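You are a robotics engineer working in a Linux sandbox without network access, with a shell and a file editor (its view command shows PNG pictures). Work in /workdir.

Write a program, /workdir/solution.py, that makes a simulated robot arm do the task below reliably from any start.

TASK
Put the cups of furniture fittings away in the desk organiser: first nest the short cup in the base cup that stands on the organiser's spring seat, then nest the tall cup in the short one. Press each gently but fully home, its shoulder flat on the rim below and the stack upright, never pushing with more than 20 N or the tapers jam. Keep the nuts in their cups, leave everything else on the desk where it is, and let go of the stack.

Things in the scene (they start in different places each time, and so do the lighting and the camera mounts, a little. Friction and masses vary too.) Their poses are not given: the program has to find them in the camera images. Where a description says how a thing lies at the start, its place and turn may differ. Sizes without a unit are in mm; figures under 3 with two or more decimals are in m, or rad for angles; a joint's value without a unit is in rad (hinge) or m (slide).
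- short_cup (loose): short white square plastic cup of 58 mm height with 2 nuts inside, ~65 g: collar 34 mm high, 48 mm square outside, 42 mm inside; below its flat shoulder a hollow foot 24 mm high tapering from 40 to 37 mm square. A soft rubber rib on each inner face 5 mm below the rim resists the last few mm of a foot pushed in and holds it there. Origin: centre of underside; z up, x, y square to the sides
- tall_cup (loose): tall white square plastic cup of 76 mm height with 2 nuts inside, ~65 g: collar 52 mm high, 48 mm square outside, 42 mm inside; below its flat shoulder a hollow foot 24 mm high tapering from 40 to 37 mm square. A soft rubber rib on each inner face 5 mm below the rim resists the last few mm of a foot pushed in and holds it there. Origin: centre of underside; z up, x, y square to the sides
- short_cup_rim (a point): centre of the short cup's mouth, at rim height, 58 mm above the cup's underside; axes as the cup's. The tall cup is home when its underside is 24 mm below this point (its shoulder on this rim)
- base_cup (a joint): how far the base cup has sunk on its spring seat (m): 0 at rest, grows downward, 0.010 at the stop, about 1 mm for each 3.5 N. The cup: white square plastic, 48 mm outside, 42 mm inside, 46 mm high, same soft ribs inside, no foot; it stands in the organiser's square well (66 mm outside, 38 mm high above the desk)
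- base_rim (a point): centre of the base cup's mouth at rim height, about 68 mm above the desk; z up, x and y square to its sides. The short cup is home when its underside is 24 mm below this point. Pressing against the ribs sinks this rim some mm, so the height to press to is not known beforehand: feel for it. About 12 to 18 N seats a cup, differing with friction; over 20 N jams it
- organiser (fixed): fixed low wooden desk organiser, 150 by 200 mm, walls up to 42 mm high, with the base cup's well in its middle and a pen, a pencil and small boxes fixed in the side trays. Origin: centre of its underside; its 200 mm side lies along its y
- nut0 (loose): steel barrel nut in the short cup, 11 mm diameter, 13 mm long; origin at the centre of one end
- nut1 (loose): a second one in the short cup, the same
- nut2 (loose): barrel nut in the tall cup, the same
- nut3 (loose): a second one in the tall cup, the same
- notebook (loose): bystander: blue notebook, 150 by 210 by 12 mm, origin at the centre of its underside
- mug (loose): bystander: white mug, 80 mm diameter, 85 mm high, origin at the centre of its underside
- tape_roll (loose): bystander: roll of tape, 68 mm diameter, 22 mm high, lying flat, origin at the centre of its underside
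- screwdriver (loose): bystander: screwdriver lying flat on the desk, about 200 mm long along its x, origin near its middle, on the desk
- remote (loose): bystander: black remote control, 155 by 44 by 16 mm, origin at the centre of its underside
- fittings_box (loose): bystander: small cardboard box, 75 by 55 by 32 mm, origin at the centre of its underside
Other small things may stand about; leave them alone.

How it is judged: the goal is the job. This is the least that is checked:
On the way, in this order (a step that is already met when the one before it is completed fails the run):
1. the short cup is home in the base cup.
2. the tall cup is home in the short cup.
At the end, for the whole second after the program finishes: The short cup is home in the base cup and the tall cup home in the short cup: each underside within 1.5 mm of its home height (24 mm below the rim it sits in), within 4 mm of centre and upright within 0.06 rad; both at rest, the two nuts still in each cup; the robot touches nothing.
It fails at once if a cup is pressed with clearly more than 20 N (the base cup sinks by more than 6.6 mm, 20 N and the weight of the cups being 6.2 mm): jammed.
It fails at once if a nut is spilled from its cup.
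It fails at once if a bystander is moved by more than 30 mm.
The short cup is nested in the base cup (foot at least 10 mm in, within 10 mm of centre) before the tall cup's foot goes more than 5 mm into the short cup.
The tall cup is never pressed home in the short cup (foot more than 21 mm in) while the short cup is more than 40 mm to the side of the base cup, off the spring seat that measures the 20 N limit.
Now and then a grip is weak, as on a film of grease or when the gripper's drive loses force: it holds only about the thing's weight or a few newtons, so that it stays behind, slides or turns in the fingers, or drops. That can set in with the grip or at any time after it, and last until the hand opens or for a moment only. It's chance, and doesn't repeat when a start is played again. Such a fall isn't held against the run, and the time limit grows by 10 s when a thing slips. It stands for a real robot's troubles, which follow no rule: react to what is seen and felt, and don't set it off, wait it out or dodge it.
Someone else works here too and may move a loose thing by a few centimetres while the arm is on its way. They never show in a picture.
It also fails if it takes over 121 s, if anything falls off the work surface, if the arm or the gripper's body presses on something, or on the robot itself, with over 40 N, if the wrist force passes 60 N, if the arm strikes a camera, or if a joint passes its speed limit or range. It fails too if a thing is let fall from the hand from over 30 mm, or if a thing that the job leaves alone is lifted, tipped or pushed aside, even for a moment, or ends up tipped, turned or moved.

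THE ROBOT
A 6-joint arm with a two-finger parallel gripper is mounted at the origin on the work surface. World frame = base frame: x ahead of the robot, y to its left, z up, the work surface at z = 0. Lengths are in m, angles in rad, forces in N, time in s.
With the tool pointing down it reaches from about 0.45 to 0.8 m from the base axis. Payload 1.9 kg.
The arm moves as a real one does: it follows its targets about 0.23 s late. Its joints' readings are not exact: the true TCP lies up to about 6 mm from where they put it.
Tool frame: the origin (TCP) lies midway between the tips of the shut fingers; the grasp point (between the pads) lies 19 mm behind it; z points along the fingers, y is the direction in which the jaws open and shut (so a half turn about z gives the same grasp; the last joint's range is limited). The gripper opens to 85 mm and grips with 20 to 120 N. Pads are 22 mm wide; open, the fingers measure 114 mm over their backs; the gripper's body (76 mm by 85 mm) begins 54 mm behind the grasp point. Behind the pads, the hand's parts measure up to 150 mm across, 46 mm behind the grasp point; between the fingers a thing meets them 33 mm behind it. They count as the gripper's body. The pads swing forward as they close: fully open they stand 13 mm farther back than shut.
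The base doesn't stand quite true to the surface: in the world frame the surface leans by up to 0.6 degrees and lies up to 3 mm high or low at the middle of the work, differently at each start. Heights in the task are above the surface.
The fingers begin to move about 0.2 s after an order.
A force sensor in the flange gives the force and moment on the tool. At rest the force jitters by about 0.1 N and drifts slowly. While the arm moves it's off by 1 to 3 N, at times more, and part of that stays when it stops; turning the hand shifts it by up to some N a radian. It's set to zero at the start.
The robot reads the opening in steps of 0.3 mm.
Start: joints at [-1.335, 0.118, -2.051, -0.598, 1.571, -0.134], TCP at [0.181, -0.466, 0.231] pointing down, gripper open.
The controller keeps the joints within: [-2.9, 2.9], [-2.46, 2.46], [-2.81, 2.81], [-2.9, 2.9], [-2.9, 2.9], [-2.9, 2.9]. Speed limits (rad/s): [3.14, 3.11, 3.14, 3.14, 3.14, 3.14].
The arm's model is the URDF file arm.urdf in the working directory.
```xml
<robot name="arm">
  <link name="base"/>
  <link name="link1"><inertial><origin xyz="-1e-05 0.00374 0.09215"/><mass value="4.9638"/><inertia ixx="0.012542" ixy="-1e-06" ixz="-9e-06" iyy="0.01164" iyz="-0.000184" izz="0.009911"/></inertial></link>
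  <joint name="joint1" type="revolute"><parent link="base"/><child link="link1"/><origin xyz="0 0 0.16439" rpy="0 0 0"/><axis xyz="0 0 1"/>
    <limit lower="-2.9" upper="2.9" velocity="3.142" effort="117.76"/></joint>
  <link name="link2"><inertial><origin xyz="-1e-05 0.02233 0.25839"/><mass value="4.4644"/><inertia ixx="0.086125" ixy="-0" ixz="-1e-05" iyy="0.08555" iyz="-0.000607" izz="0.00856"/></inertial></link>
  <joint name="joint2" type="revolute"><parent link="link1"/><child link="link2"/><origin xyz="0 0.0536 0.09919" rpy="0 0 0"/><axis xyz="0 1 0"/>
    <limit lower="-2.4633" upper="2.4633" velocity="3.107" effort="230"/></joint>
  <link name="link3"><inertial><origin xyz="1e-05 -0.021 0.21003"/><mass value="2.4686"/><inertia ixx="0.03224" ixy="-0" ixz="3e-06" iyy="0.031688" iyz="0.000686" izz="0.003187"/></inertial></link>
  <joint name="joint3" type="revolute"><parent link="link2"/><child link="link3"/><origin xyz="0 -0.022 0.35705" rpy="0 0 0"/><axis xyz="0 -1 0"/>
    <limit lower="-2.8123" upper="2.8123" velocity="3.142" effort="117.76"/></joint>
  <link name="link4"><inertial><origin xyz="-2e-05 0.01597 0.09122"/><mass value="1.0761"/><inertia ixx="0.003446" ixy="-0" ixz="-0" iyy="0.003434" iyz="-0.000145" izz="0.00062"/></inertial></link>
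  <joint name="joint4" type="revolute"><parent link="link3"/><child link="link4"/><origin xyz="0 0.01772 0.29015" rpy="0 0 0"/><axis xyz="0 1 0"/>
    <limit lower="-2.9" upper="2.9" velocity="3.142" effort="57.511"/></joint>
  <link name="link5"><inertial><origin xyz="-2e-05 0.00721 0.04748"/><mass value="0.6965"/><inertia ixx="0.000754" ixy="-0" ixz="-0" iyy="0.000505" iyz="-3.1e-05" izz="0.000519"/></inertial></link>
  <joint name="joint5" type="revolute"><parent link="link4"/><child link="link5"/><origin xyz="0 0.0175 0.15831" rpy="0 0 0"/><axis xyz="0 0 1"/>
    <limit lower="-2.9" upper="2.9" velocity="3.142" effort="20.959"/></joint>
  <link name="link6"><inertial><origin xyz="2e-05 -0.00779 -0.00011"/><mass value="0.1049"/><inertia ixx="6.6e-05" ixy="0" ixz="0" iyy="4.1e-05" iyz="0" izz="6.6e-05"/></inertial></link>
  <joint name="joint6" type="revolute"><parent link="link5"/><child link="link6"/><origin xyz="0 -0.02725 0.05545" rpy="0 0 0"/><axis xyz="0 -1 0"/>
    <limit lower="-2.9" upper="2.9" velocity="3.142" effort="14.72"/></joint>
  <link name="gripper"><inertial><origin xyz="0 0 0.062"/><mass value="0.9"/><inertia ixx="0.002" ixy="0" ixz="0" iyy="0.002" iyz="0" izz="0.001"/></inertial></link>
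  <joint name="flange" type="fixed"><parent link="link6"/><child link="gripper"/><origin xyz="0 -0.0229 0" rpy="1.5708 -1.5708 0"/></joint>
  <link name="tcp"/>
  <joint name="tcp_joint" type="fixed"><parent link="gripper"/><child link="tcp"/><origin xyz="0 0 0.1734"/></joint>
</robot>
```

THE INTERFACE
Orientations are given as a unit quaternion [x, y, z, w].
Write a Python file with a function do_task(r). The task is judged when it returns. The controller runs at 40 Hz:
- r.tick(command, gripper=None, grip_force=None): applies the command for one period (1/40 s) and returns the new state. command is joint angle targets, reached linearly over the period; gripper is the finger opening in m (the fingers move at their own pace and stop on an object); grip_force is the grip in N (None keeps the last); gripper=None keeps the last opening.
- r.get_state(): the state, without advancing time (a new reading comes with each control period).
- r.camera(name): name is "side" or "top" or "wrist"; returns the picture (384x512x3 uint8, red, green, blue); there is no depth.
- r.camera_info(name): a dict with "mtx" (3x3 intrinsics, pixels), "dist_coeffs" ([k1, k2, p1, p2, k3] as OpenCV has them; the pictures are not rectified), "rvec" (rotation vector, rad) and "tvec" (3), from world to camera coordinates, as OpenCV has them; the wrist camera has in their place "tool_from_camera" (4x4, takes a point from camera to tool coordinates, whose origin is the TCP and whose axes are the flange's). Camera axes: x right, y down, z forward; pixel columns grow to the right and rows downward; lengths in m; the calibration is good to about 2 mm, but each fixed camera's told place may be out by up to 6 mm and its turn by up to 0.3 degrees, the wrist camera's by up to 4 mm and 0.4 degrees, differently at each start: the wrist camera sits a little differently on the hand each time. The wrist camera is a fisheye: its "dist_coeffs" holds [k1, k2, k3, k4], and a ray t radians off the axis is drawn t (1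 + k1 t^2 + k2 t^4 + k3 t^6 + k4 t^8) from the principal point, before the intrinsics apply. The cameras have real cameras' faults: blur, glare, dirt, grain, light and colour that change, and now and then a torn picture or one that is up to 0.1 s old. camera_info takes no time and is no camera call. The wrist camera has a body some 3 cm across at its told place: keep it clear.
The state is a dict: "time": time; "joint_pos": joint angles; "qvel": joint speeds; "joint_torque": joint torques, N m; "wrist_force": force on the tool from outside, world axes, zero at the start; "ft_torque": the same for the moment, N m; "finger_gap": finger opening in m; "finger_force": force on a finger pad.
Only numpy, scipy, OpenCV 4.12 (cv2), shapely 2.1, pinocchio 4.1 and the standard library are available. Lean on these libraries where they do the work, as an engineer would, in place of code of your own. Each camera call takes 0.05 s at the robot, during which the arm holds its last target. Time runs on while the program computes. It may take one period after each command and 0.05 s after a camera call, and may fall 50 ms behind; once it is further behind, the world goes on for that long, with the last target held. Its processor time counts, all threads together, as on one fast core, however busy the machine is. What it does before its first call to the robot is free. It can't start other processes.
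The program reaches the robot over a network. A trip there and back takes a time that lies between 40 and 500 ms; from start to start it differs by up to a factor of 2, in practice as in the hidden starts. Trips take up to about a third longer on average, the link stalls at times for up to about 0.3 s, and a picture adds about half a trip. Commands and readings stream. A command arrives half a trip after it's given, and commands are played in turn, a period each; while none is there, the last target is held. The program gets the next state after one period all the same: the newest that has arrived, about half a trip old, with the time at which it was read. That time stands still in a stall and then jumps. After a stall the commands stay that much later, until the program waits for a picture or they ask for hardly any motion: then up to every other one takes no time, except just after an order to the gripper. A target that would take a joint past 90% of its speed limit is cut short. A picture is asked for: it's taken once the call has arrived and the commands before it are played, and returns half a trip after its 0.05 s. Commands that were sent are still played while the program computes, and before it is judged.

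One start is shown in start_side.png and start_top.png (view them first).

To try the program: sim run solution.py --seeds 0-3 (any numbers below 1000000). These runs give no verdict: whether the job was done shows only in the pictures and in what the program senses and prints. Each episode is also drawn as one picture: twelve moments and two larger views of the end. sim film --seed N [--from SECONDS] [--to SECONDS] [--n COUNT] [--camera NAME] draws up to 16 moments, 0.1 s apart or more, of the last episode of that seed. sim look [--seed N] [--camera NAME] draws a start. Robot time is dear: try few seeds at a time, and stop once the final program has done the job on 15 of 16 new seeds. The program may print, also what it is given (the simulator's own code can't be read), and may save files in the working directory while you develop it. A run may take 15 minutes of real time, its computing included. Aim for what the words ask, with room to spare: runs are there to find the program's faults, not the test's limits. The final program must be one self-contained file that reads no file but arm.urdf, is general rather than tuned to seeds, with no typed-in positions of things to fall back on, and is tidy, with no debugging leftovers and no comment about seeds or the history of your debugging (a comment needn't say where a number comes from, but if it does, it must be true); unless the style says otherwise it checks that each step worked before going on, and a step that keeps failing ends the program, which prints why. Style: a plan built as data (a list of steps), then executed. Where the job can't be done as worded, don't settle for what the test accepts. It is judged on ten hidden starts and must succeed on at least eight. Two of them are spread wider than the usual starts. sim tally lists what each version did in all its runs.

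View /workdir/start_side.png

View /workdir/start_top.png

```bash
cd /workdir; ls -la; sim --help; sim run --help; sim look --help; sim film --help; nproc; python3 -V
```

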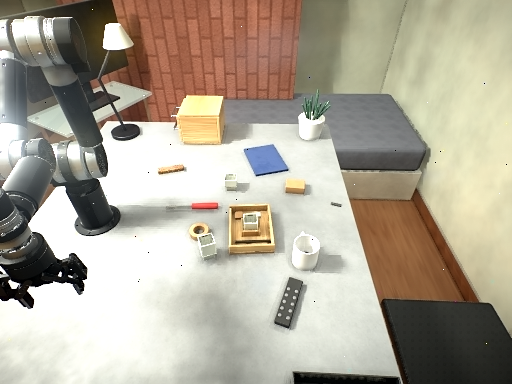

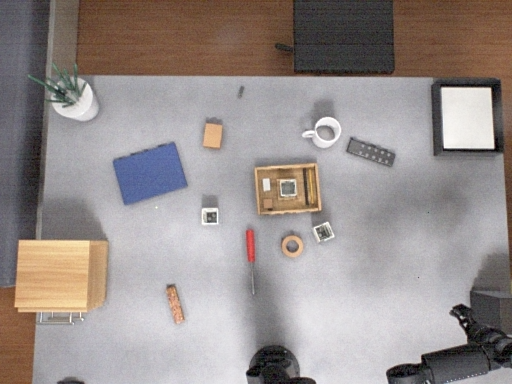

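```text
total 564
drwxr-xr-x  3 agent agent   4096 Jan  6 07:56 .
drwxr-xr-x 23 root  root    4096 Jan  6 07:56 ..
-rw-r--r--  1 agent agent   3038 Jan  1  1970 arm.urdf
drwxr-xr-x  2 agent agent   4096 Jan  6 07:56 pics
-rw-r--r--  1 agent agent 248083 Jan  1  1970 start_side.png
-rw-r--r--  1 agent agent 310036 Jan  1  1970 start_top.png
usage: sim [-h] {run,look,film,tally} ...

positional arguments:
  {run,look,film,tally}

options:
  -h, --help            show this help message and exit
usage: sim run [-h] [--seeds SEEDS] [--film] program

positional arguments:
  program

options:
  -h, --help     show this help message and exit
  --seeds SEEDS
  --film
usage: sim look [-h] [--seed SEED] [--camera CAMERA]

options:
  -h, --help       show this help message and exit
  --seed SEED
  --camera CAMERA
usage: sim film [-h] [--seed SEED] [--from START] [--to STOP] [--n N]
                [--camera CAMERA]

options:
  -h, --help       show this help message and exit
  --seed SEED
  --from START
  --to STOP
  --n N
  --camera CAMERA
4
Python 3.13.15
```

```bash
cd /workdir; for s in 1 2 3 4 5 6; do sim look --seed $s --camera top; done; sim look --seed 1 --camera wrist; sim look --seed 1; ls -la pics; sim tally
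```

```text
picture: /workdir/pics/look_1.png
picture: /workdir/pics/look_2.png
picture: /workdir/pics/look_3.png
picture: /workdir/pics/look_4.png
picture: /workdir/pics/look_5.png
picture: /workdir/pics/look_6.png
picture: /workdir/pics/look_7.png
picture: /workdir/pics/look_8.png
total 1908
drwxr-xr-x 2 agent agent   4096 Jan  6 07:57 .
drwxr-xr-x 3 agent agent   4096 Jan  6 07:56 ..
-rw-r--r-- 1 agent agent 195680 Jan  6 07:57 look_1.png
-rw-r--r-- 1 agent agent 341670 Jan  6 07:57 look_2.png
-rw-r--r-- 1 agent agent 254167 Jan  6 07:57 look_3.png
-rw-r--r-- 1 agent agent 205443 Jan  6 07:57 look_4.png
-rw-r--r-- 1 agent agent 205879 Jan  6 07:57 look_5.png
-rw-r--r-- 1 agent agent 334226 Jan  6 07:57 look_6.png
-rw-r--r-- 1 agent agent 128227 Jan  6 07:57 look_7.png
-rw-r--r-- 1 agent agent 261180 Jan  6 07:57 look_8.png
no runs yet
```

```bash
cd /workdir; python3 -c "
import cv2,numpy as np
ims=[cv2.imread(f'pics/look_{i}.png') for i in range(1,9)]
print([i.shape for i in ims])
cv2.imwrite('m.png',np.vstack([np.hstack(ims[0:3]),np.hstack(ims[3:6]),np.hstack([ims[6],ims[7],ims[7]*0])]))"
```

View /workdir/m.png

```text
[(384, 512, 3), (384, 512, 3), (384, 512, 3), (384, 512, 3), (384, 512, 3), (384, 512, 3), (384, 512, 3), (384, 512, 3)]
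```

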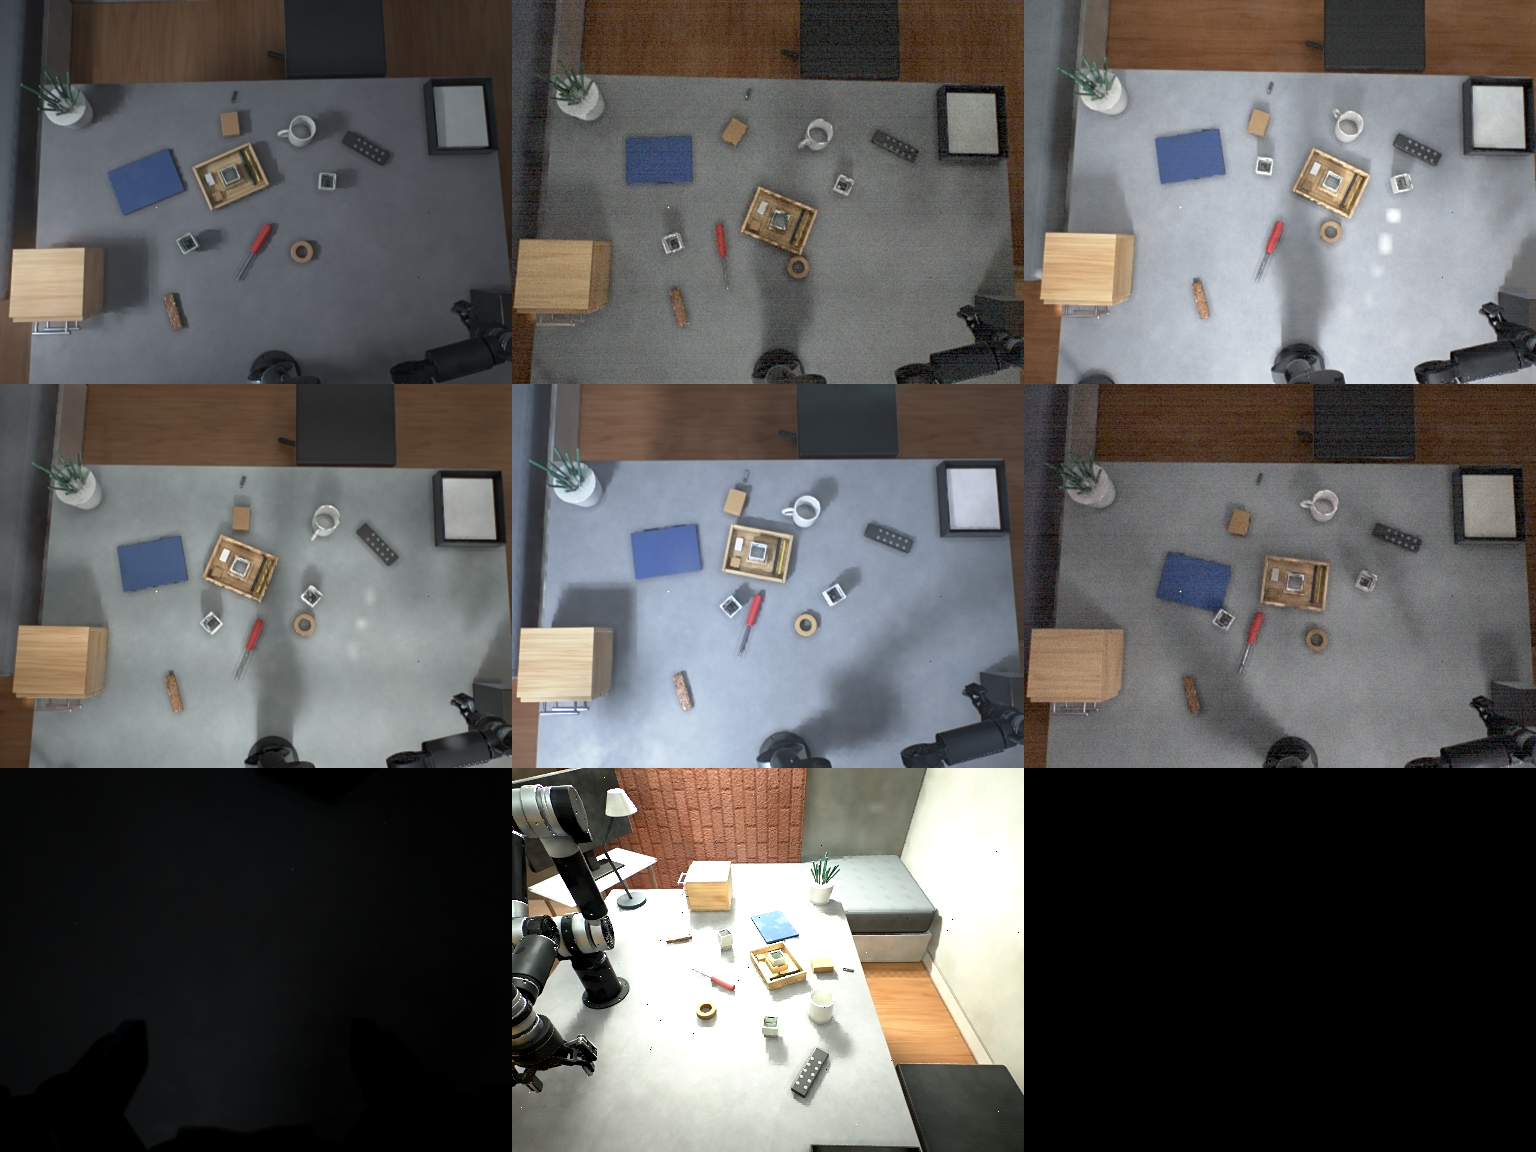

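```bash
cd /workdir; mkdir -p d; cat > e0.py <<'E'
import numpy as np, pickle, os, time
def do_task(r):
    out={}
    for n in ("top","side","wrist"):
        out[n+"_info"]=r.camera_info(n); print(n,r.camera_info(n))
        out[n]=[]
        for i in range(3):
            out[n].append(r.camera(n)); print(r.get_state()["time"])
    s=r.get_state(); print(s)
    for i in range(10): print(r.tick(s["joint_pos"])["time"],end=" ")
    k=len(os.listdir("d"))
    pickle.dump(out,open(f"d/e0_{k}.pkl","wb"))
E
sim run e0.py --seeds 1; ls d pics
```

```text
seed 1: ran (5.77 s)
  peaks (forces smoothed over 0.04 s; joint_speed as a share of its limit): {'wrist_N': 0.02, 'joint_speed': 0.0}
  printed:
    top {'mtx': array([[427.704,   0.   , 255.5  ],
           [  0.   , 427.704, 191.5  ],
           [  0.   ,   0.   ,   1.   ]]), 'dist_coeffs': array([0., 0., 0., 0., 0.]), 'rvec': array([ 2.13073363, -2.17433328,  0.13922284]), 'tvec': array([0.06839459, 0.55991299, 1.30497388])}
    0.3167
    0.7917
    1.2417
    side {'mtx': array([[320.08,   0.  , 248.14],
           [  0.  , 320.08, 198.46],
           [  0.  ,   0.  ,   1.  ]]), 'dist_coeffs': array([0.028, 0.   , 0.   , 0.   , 0.   ]), 'rvec': array([ 2.31411648,  0.00261647, -0.04194998]), 'tvec': array([-0.55905072,  0.09320762,  1.16827012])}
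    1.7333
    2.1917
    2.6167
    wrist {'mtx': array([[338.72      ,   0.        , 255.5       ],
           [  0.        , 339.57333333, 191.5       ],
           [  0.        ,   0.        ,   1.        ]]), 'dist_coeffs': array([ 0.36997,  1.08953, -2.08584,  0.91086]), 'tool_from_camera': array([[-4.70204306e-04, -9.60986366e-01, -2.76595342e-01,
             7.11514940e-02],
           [ 9.99999792e-01, -3.29599108e-04, -5.54832044e-04,
            -6.61597644e-04],
           [ 4.42020452e-04, -2.76595545e-01,  9.60986321e-01,
            -1.42245291e-01],
           [ 0.00000000e+00,  0.00000000e+00,  0.00000000e+00,
             1.00000000e+00]])}
    3.0667
    3.5083
    3.975
    {'time': 3.975, 'joint_pos': array([-1.33500572,  0.11820535, -2.05139095, -0.59756137,  1.57079815,
           -0.13400067]), 'qvel': array([-1.54924220e-03,  1.44882164e-03,  1.03652786e-03,  1.70847050e-03,
           -1.37016833e-03, -2.23950877e-05]), 'joint_torque': array([ 9.88669754e-02, -2.85087472e+01,  1.51853629e+01, -4.40329644e+00,
            5.18440557e-02,  6.42885339e-03]), 'wrist_force': array([-0.08422482,  0.13765712,  0.10334057]), 'ft_torque': array([ 0.00160847, -0.00861517,  0.01167858]), 'finger_force': 0.0, 'finger_gap': 0.085263}
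    4.0 4.0083 4.0333 4.0583 4.0833 4.1167 4.1417 4.1667 4.175 4.2 
seed 1 drawn, picture: /workdir/pics/film_1_1.png
1 run
d:
e0_0.pkl

pics:
film_1_1.png
look_1.png
look_2.png
look_3.png
look_4.png
look_5.png
look_6.png
look_7.png
look_8.png
```

```bash
cd /workdir; python3 -c "
import cv2,numpy as np,pickle
ims=[cv2.imread(f'pics/look_{i}.png')[100:280,160:400] for i in range(1,7)]
ims=[cv2.resize(i,None,fx=2.6,fy=2.6,interpolation=cv2.INTER_CUBIC) for i in ims]
cv2.imwrite('m.png',np.vstack([np.hstack(ims[0:3]),np.hstack(ims[3:6])]))
d=pickle.load(open('d/e0_0.pkl','rb'))
print([ (w.mean(),w.max()) for w in d['wrist']])
cv2.imwrite('m2.png',np.vstack([np.hstack(d[k]) for k in ('top','side','wrist')])[...,::-1])
"
```

View /workdir/m.png

View /workdir/m2.png

```text
[(np.float64(9.37801784939236), np.uint8(37)), (np.float64(8.579915364583334), np.uint8(35)), (np.float64(5.818478054470486), np.uint8(29))]
```

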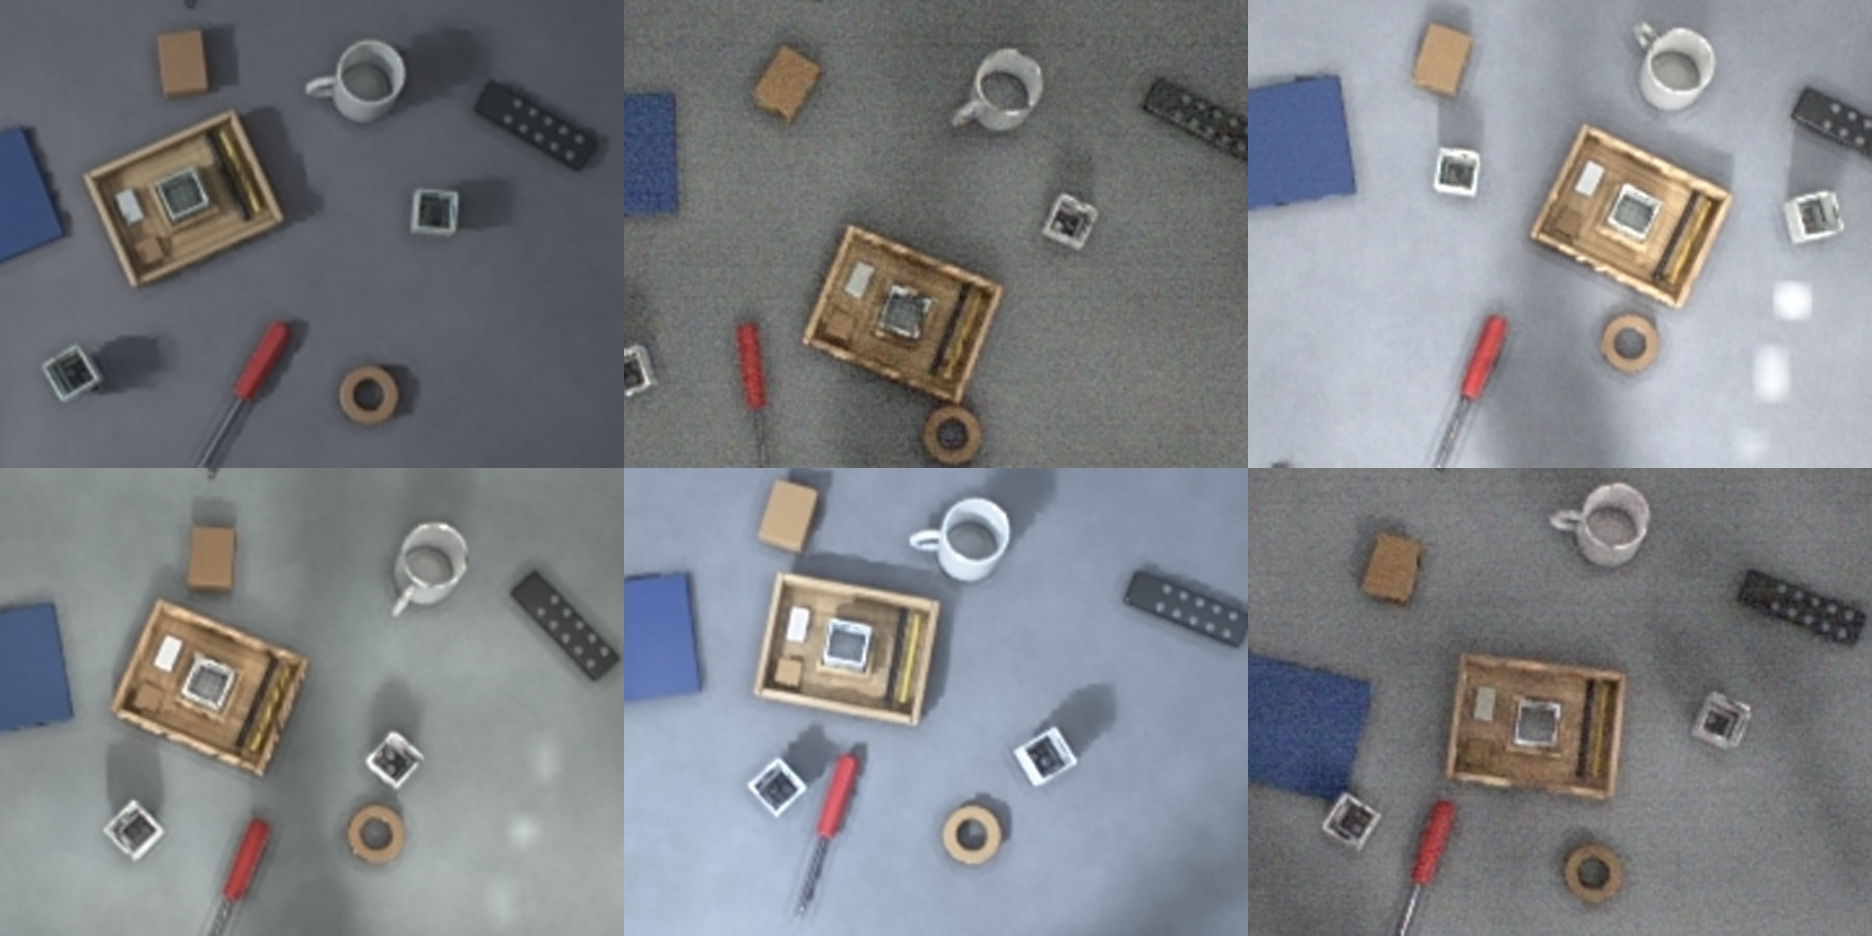

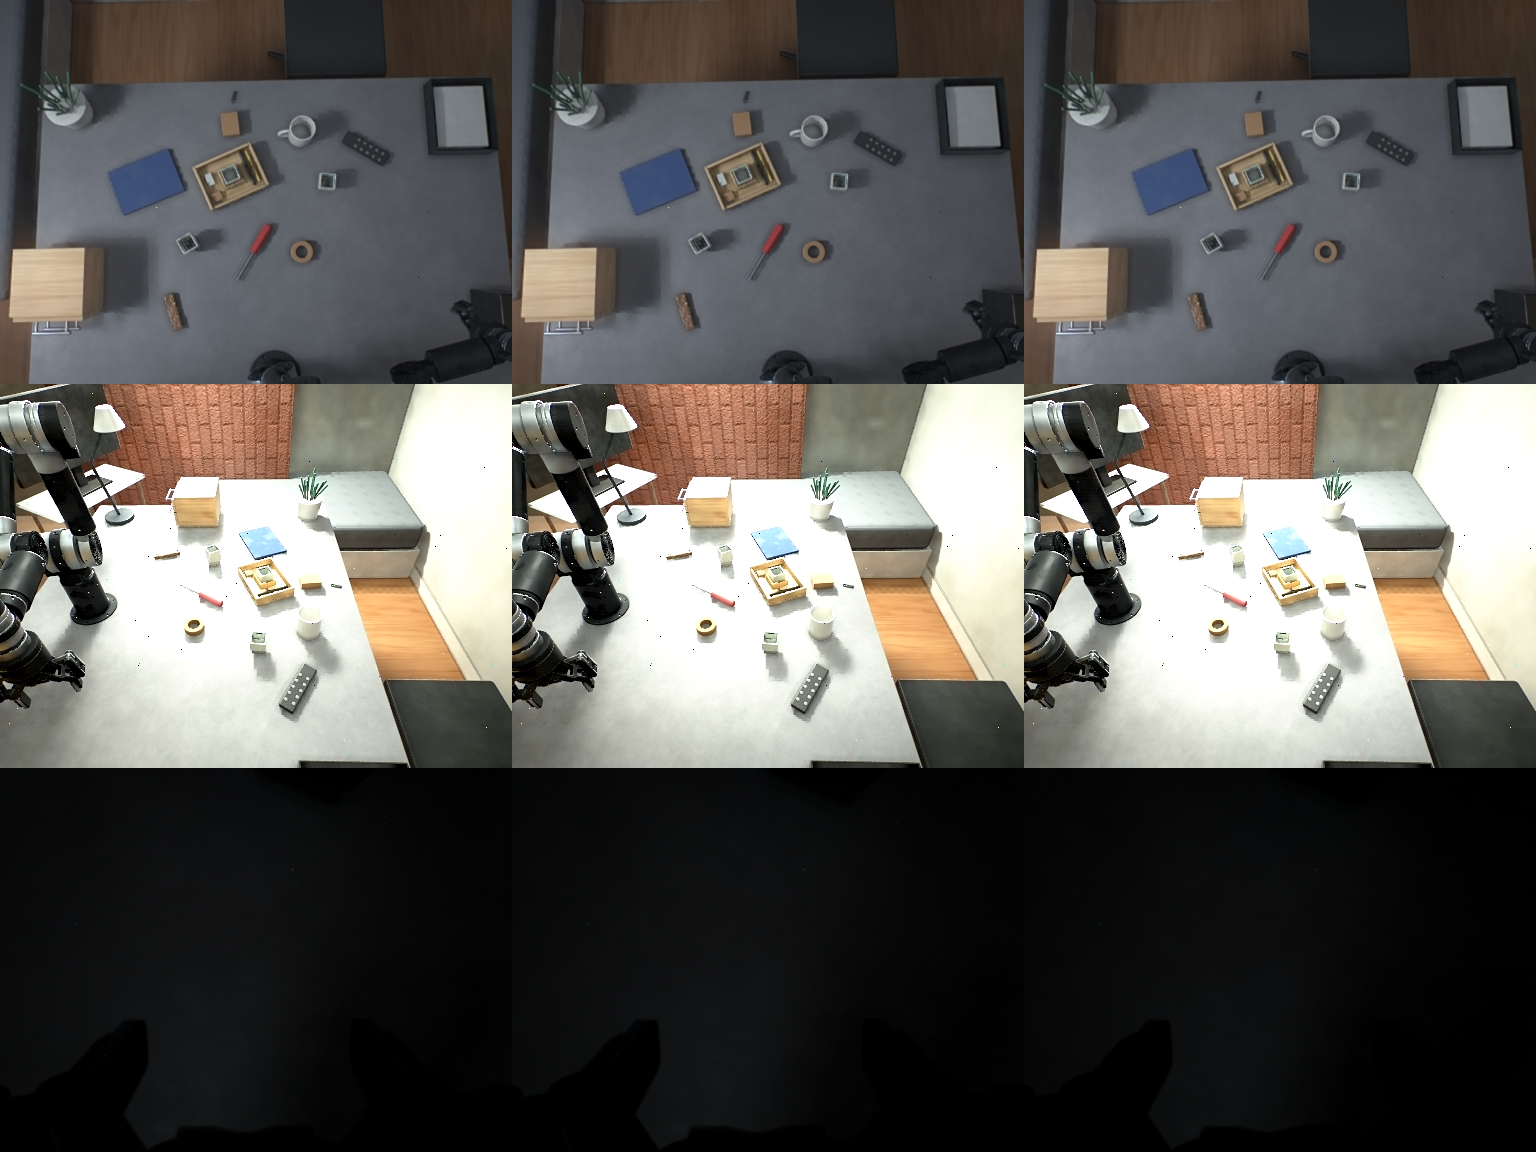

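```bash
cd /workdir; mkdir -p tops; for s in 1 2 3 4 5 6; do cp pics/look_$s.png tops/$s.png; done; for s in 0 2 3 4 5 6 7 8 9; do p=$(sim look --seed $s --camera wrist | cut -d' ' -f2); cp $p tops/w$s.png; done; for s in $(seq 7 30); do p=$(sim look --seed $s --camera top | cut -d' ' -f2); cp $p tops/$s.png; done; python3 -c "
import cv2,numpy as np
ims=[cv2.imread(f'tops/w{i}.png') for i in (0,2,3,4,5,6,7,8,9)]
print([i.mean() for i in ims])
cv2.imwrite('m.png',np.vstack([np.hstack(ims[0:3]),np.hstack(ims[3:6]),np.hstack(ims[6:9])]))"
```

View /workdir/m.png

```text
[np.float64(102.50136820475261), np.float64(96.68414476182726), np.float64(40.296468098958336), np.float64(106.75520833333333), np.float64(7.2071177164713545), np.float64(119.29576449924045), np.float64(47.58661397298177), np.float64(75.01210361056857), np.float64(93.09935506184895)]
```

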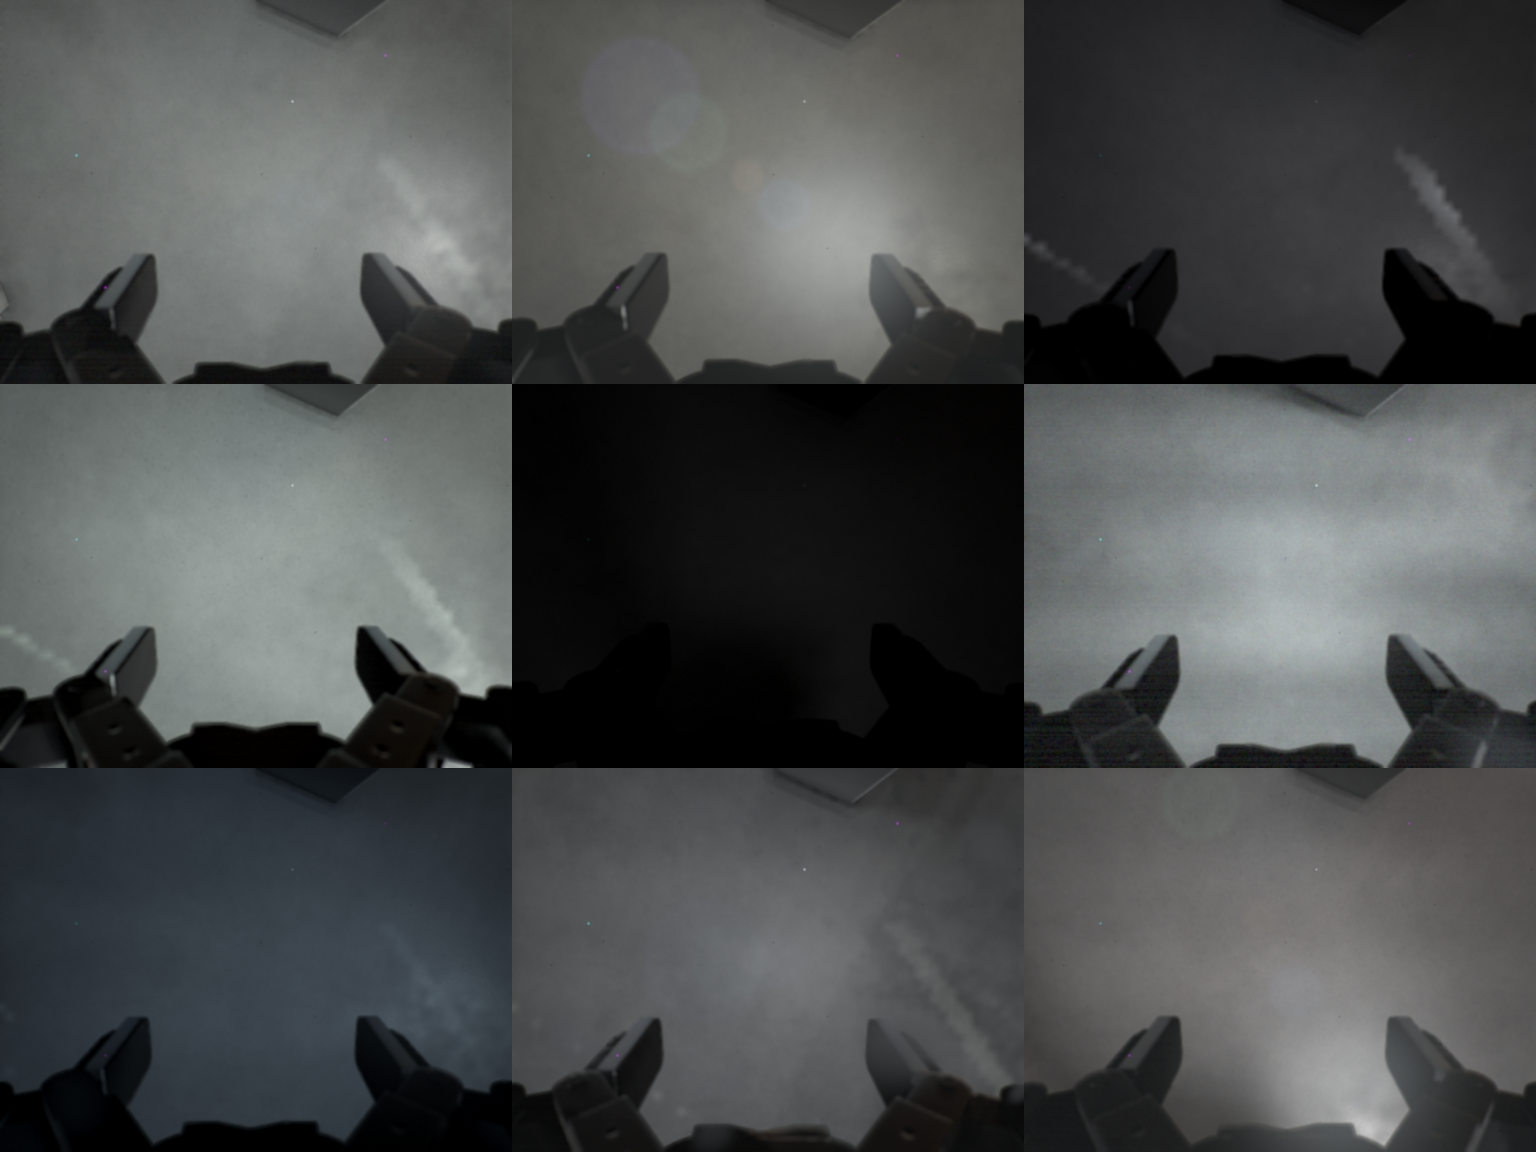

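```bash
cd /workdir; cat > ttop.py <<'E'
import cv2,numpy as np,pickle,time
info=pickle.load(open('d/e0_0.pkl','rb'))['top_info']
RES=0.002
XS=np.arange(0.22,0.90,RES); YS=np.arange(-0.52,0.52,RES)
def plan(img,info,z):
    X,Y=np.meshgrid(XS,YS,indexing='ij')
    P=np.stack([X,Y,np.full_like(X,z)],-1)@cv2.Rodrigues(info['rvec'])[0].T+info['tvec']
    K=info['mtx']; u=P[...,0]/P[...,2]*K[0,0]+K[0,2]; v=P[...,1]/P[...,2]*K[1,1]+K[1,2]
    return cv2.remap(img.astype(np.float32),u.astype(np.float32),v.astype(np.float32),cv2.INTER_LINEAR,borderMode=cv2.BORDER_REPLICATE)
def find(img,info):
    v=plan(img,info,0.067)
    v/=np.median(v.reshape(-1,3),0)
    g=v.min(2)
    a=np.arange(-17,18)*RES; A,B=np.meshgrid(a,a,indexing='ij')
    best=np.full(g.shape,-1.,np.float32); by=np.zeros_like(best)
    for yaw in np.arange(0,np.pi/2,np.pi/24):
        U=A*np.cos(yaw)+B*np.sin(yaw); V=-A*np.sin(yaw)+B*np.cos(yaw)
        d=np.maximum(abs(U),abs(V))
        t=np.exp(-.5*((d-.0225)/.003)**2)-.6/(1+np.exp((d-.017)/.0015))
        s=cv2.matchTemplate(cv2.copyMakeBorder(g,17,17,17,17,cv2.BORDER_REPLICATE),t.astype(np.float32),cv2.TM_CCOEFF_NORMED)
        by[s>best]=yaw; best=np.maximum(best,s)
    out=[]
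    for k in range(5):
        i,j=np.unravel_index(best.argmax(),best.shape)
        p=v[max(i-35,0):i+35,max(j-35,0):j+35]
        wood=np.mean(p[...,0]>1.3*p[...,2])
        out.append((XS[i],YS[j],by[i,j],best[i,j],wood))
        cv2.circle(best,(int(j),int(i)),22,-1,-1)
    return out,v
if __name__=="__main__":
  for s in range(1,31):
    img=cv2.imread(f'tops/{s}.png')[...,::-1]
    t=time.process_time();o,v=find(img,info);t=time.process_time()-t
    print(s,'%.2f'%t,' | '.join('%.2f %.2f s%.2f w%.2f'%(c[0],c[1],c[3],c[4]) for c in o))
E
python3 ttop.py
```

```text
1 0.15 0.59 -0.16 s0.90 w0.00 | 0.41 0.27 s0.82 w0.00 | 0.37 -0.08 s0.67 w0.16 | 0.61 0.14 s0.60 w0.78 | 0.86 0.12 s0.56 w0.08
2 0.05 0.41 0.35 s0.82 w0.00 | 0.57 -0.18 s0.80 w0.00 | 0.87 0.11 s0.53 w0.00 | 0.33 -0.03 s0.51 w0.27 | 0.48 -0.06 s0.51 w0.48
3 0.05 0.64 0.10 s0.87 w0.00 | 0.58 -0.32 s0.72 w0.00 | 0.59 -0.11 s0.59 w0.77 | 0.63 -0.12 s0.53 w0.56 | 0.59 -0.19 s0.51 w0.50
4 0.05 0.42 0.19 s0.82 w0.00 | 0.49 -0.11 s0.79 w0.05 | 0.59 0.11 s0.54 w0.76 | 0.86 0.09 s0.54 w0.00 | 0.63 0.09 s0.51 w0.55
5 0.05 0.46 0.17 s0.83 w0.07 | 0.49 -0.14 s0.81 w0.00 | 0.40 -0.05 s0.65 w0.15 | 0.63 0.09 s0.60 w0.76 | 0.57 0.03 s0.55 w0.42
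6 0.05 0.54 -0.21 s0.75 w0.00 | 0.43 0.23 s0.73 w0.00 | 0.87 0.12 s0.54 w0.00 | 0.54 0.01 s0.52 w0.80 | 0.50 0.09 s0.51 w0.43
7 0.05 0.44 -0.16 s0.82 w0.00 | 0.60 0.27 s0.77 w0.00 | 0.87 0.08 s0.54 w0.00 | 0.24 -0.17 s0.49 w0.00 | 0.48 0.22 s0.49 w0.00
8 0.05 0.49 0.27 s0.77 w0.00 | 0.47 -0.22 s0.69 w0.00 | 0.49 -0.01 s0.51 w0.47 | 0.88 0.11 s0.50 w0.03 | 0.57 0.09 s0.49 w0.57
9 0.05 0.47 -0.26 s0.79 w0.00 | 0.45 0.32 s0.71 w0.00 | 0.29 0.04 s0.61 w0.00 | 0.44 -0.16 s0.55 w0.26 | 0.47 -0.09 s0.52 w0.40
10 0.05 0.55 0.21 s0.86 w0.00 | 0.57 -0.18 s0.81 w0.00 | 0.72 -0.12 s0.55 w0.47 | 0.81 -0.33 s0.54 w0.00 | 0.46 0.45 s0.51 w0.00
11 0.05 0.60 -0.30 s0.69 w0.00 | 0.47 0.21 s0.59 w0.00 | 0.65 -0.03 s0.53 w0.16 | 0.62 -0.10 s0.50 w0.20 | 0.86 0.10 s0.47 w0.00
12 0.05 0.60 -0.08 s0.85 w0.00 | 0.58 0.34 s0.76 w0.00 | 0.50 0.16 s0.60 w0.72 | 0.87 0.12 s0.56 w0.01 | 0.40 -0.06 s0.56 w0.14
13 0.05 0.43 0.38 s0.78 w0.00 | 0.53 -0.30 s0.76 w0.00 | 0.70 0.14 s0.68 w0.78 | 0.72 0.06 s0.59 w0.46 | 0.74 0.13 s0.56 w0.53
14 0.05 0.61 0.18 s0.80 w0.00 | 0.59 -0.28 s0.79 w0.00 | 0.56 -0.01 s0.61 w0.75 | 0.60 0.01 s0.47 w0.50 | 0.53 -0.08 s0.47 w0.41
15 0.05 0.61 0.29 s0.79 w0.00 | 0.48 -0.27 s0.71 w0.00 | 0.64 0.10 s0.59 w0.73 | 0.65 0.01 s0.57 w0.50 | 0.68 0.08 s0.56 w0.54
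16 0.06 0.56 0.15 s0.83 w0.04 | 0.39 -0.17 s0.81 w0.02 | 0.63 -0.02 s0.54 w0.52 | 0.58 -0.01 s0.52 w0.78 | 0.37 -0.07 s0.51 w0.15
17 0.05 0.47 0.10 s0.80 w0.00 | 0.49 -0.10 s0.70 w0.80 | 0.47 -0.31 s0.68 w0.00 | 0.53 -0.11 s0.52 w0.54 | 0.43 0.43 s0.47 w0.00
18 0.05 0.57 0.30 s0.75 w0.00 | 0.55 -0.26 s0.71 w0.00 | 0.44 -0.07 s0.66 w0.10 | 0.64 -0.04 s0.58 w0.40 | 0.67 0.03 s0.56 w0.42
19 0.05 0.50 0.37 s0.77 w0.00 | 0.51 -0.27 s0.73 w0.00 | 0.86 0.12 s0.53 w0.00 | 0.48 0.08 s0.51 w0.57 | 0.45 0.00 s0.50 w0.55
20 0.05 0.45 0.14 s0.85 w0.04 | 0.55 -0.26 s0.60 w0.00 | 0.37 -0.08 s0.59 w0.14 | 0.53 -0.08 s0.54 w0.80 | 0.83 0.20 s0.52 w0.17
21 0.05 0.46 0.40 s0.77 w0.00 | 0.42 -0.29 s0.69 w0.00 | 0.67 0.05 s0.57 w0.76 | 0.86 0.14 s0.54 w0.00 | 0.25 0.41 s0.52 w0.04
22 0.05 0.55 0.15 s0.85 w0.00 | 0.61 -0.23 s0.66 w0.05 | 0.60 -0.06 s0.55 w0.53 | 0.56 -0.08 s0.55 w0.80 | 0.45 -0.03 s0.48 w0.37
23 0.05 0.48 0.24 s0.82 w0.00 | 0.45 -0.19 s0.74 w0.00 | 0.65 0.01 s0.53 w0.57 | 0.28 0.33 s0.50 w0.12 | 0.62 -0.06 s0.45 w0.47
24 0.05 0.60 0.31 s0.75 w0.00 | 0.55 -0.27 s0.64 w0.00 | 0.37 -0.13 s0.61 w0.18 | 0.87 0.08 s0.55 w0.00 | 0.53 0.05 s0.53 w0.56
25 0.05 0.57 -0.33 s0.83 w0.00 | 0.42 0.31 s0.82 w0.00 | 0.51 -0.14 s0.67 w0.81 | 0.37 -0.05 s0.58 w0.16 | 0.45 -0.20 s0.54 w0.41
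26 0.05 0.54 0.33 s0.78 w0.00 | 0.49 -0.25 s0.78 w0.00 | 0.47 -0.09 s0.57 w0.45 | 0.56 -0.09 s0.56 w0.43 | 0.56 -0.02 s0.54 w0.52
27 0.05 0.47 0.27 s0.76 w0.00 | 0.58 -0.13 s0.55 w0.00 | 0.64 0.01 s0.53 w0.44 | 0.84 0.27 s0.50 w0.00 | 0.54 0.03 s0.49 w0.44
28 0.05 0.36 0.22 s0.64 w0.00 | 0.59 -0.23 s0.64 w0.00 | 0.40 -0.13 s0.61 w0.16 | 0.62 0.02 s0.58 w0.46 | 0.86 0.09 s0.57 w0.00
29 0.05 0.40 0.18 s0.86 w0.00 | 0.56 -0.17 s0.84 w0.03 | 0.55 -0.01 s0.63 w0.80 | 0.87 0.10 s0.54 w0.00 | 0.59 -0.03 s0.53 w0.57
30 0.05 0.43 -0.20 s0.85 w0.00 | 0.50 0.18 s0.82 w0.00 | 0.64 -0.01 s0.64 w0.80 | 0.60 -0.08 s0.57 w0.45 | 0.36 -0.09 s0.53 w0.15
```

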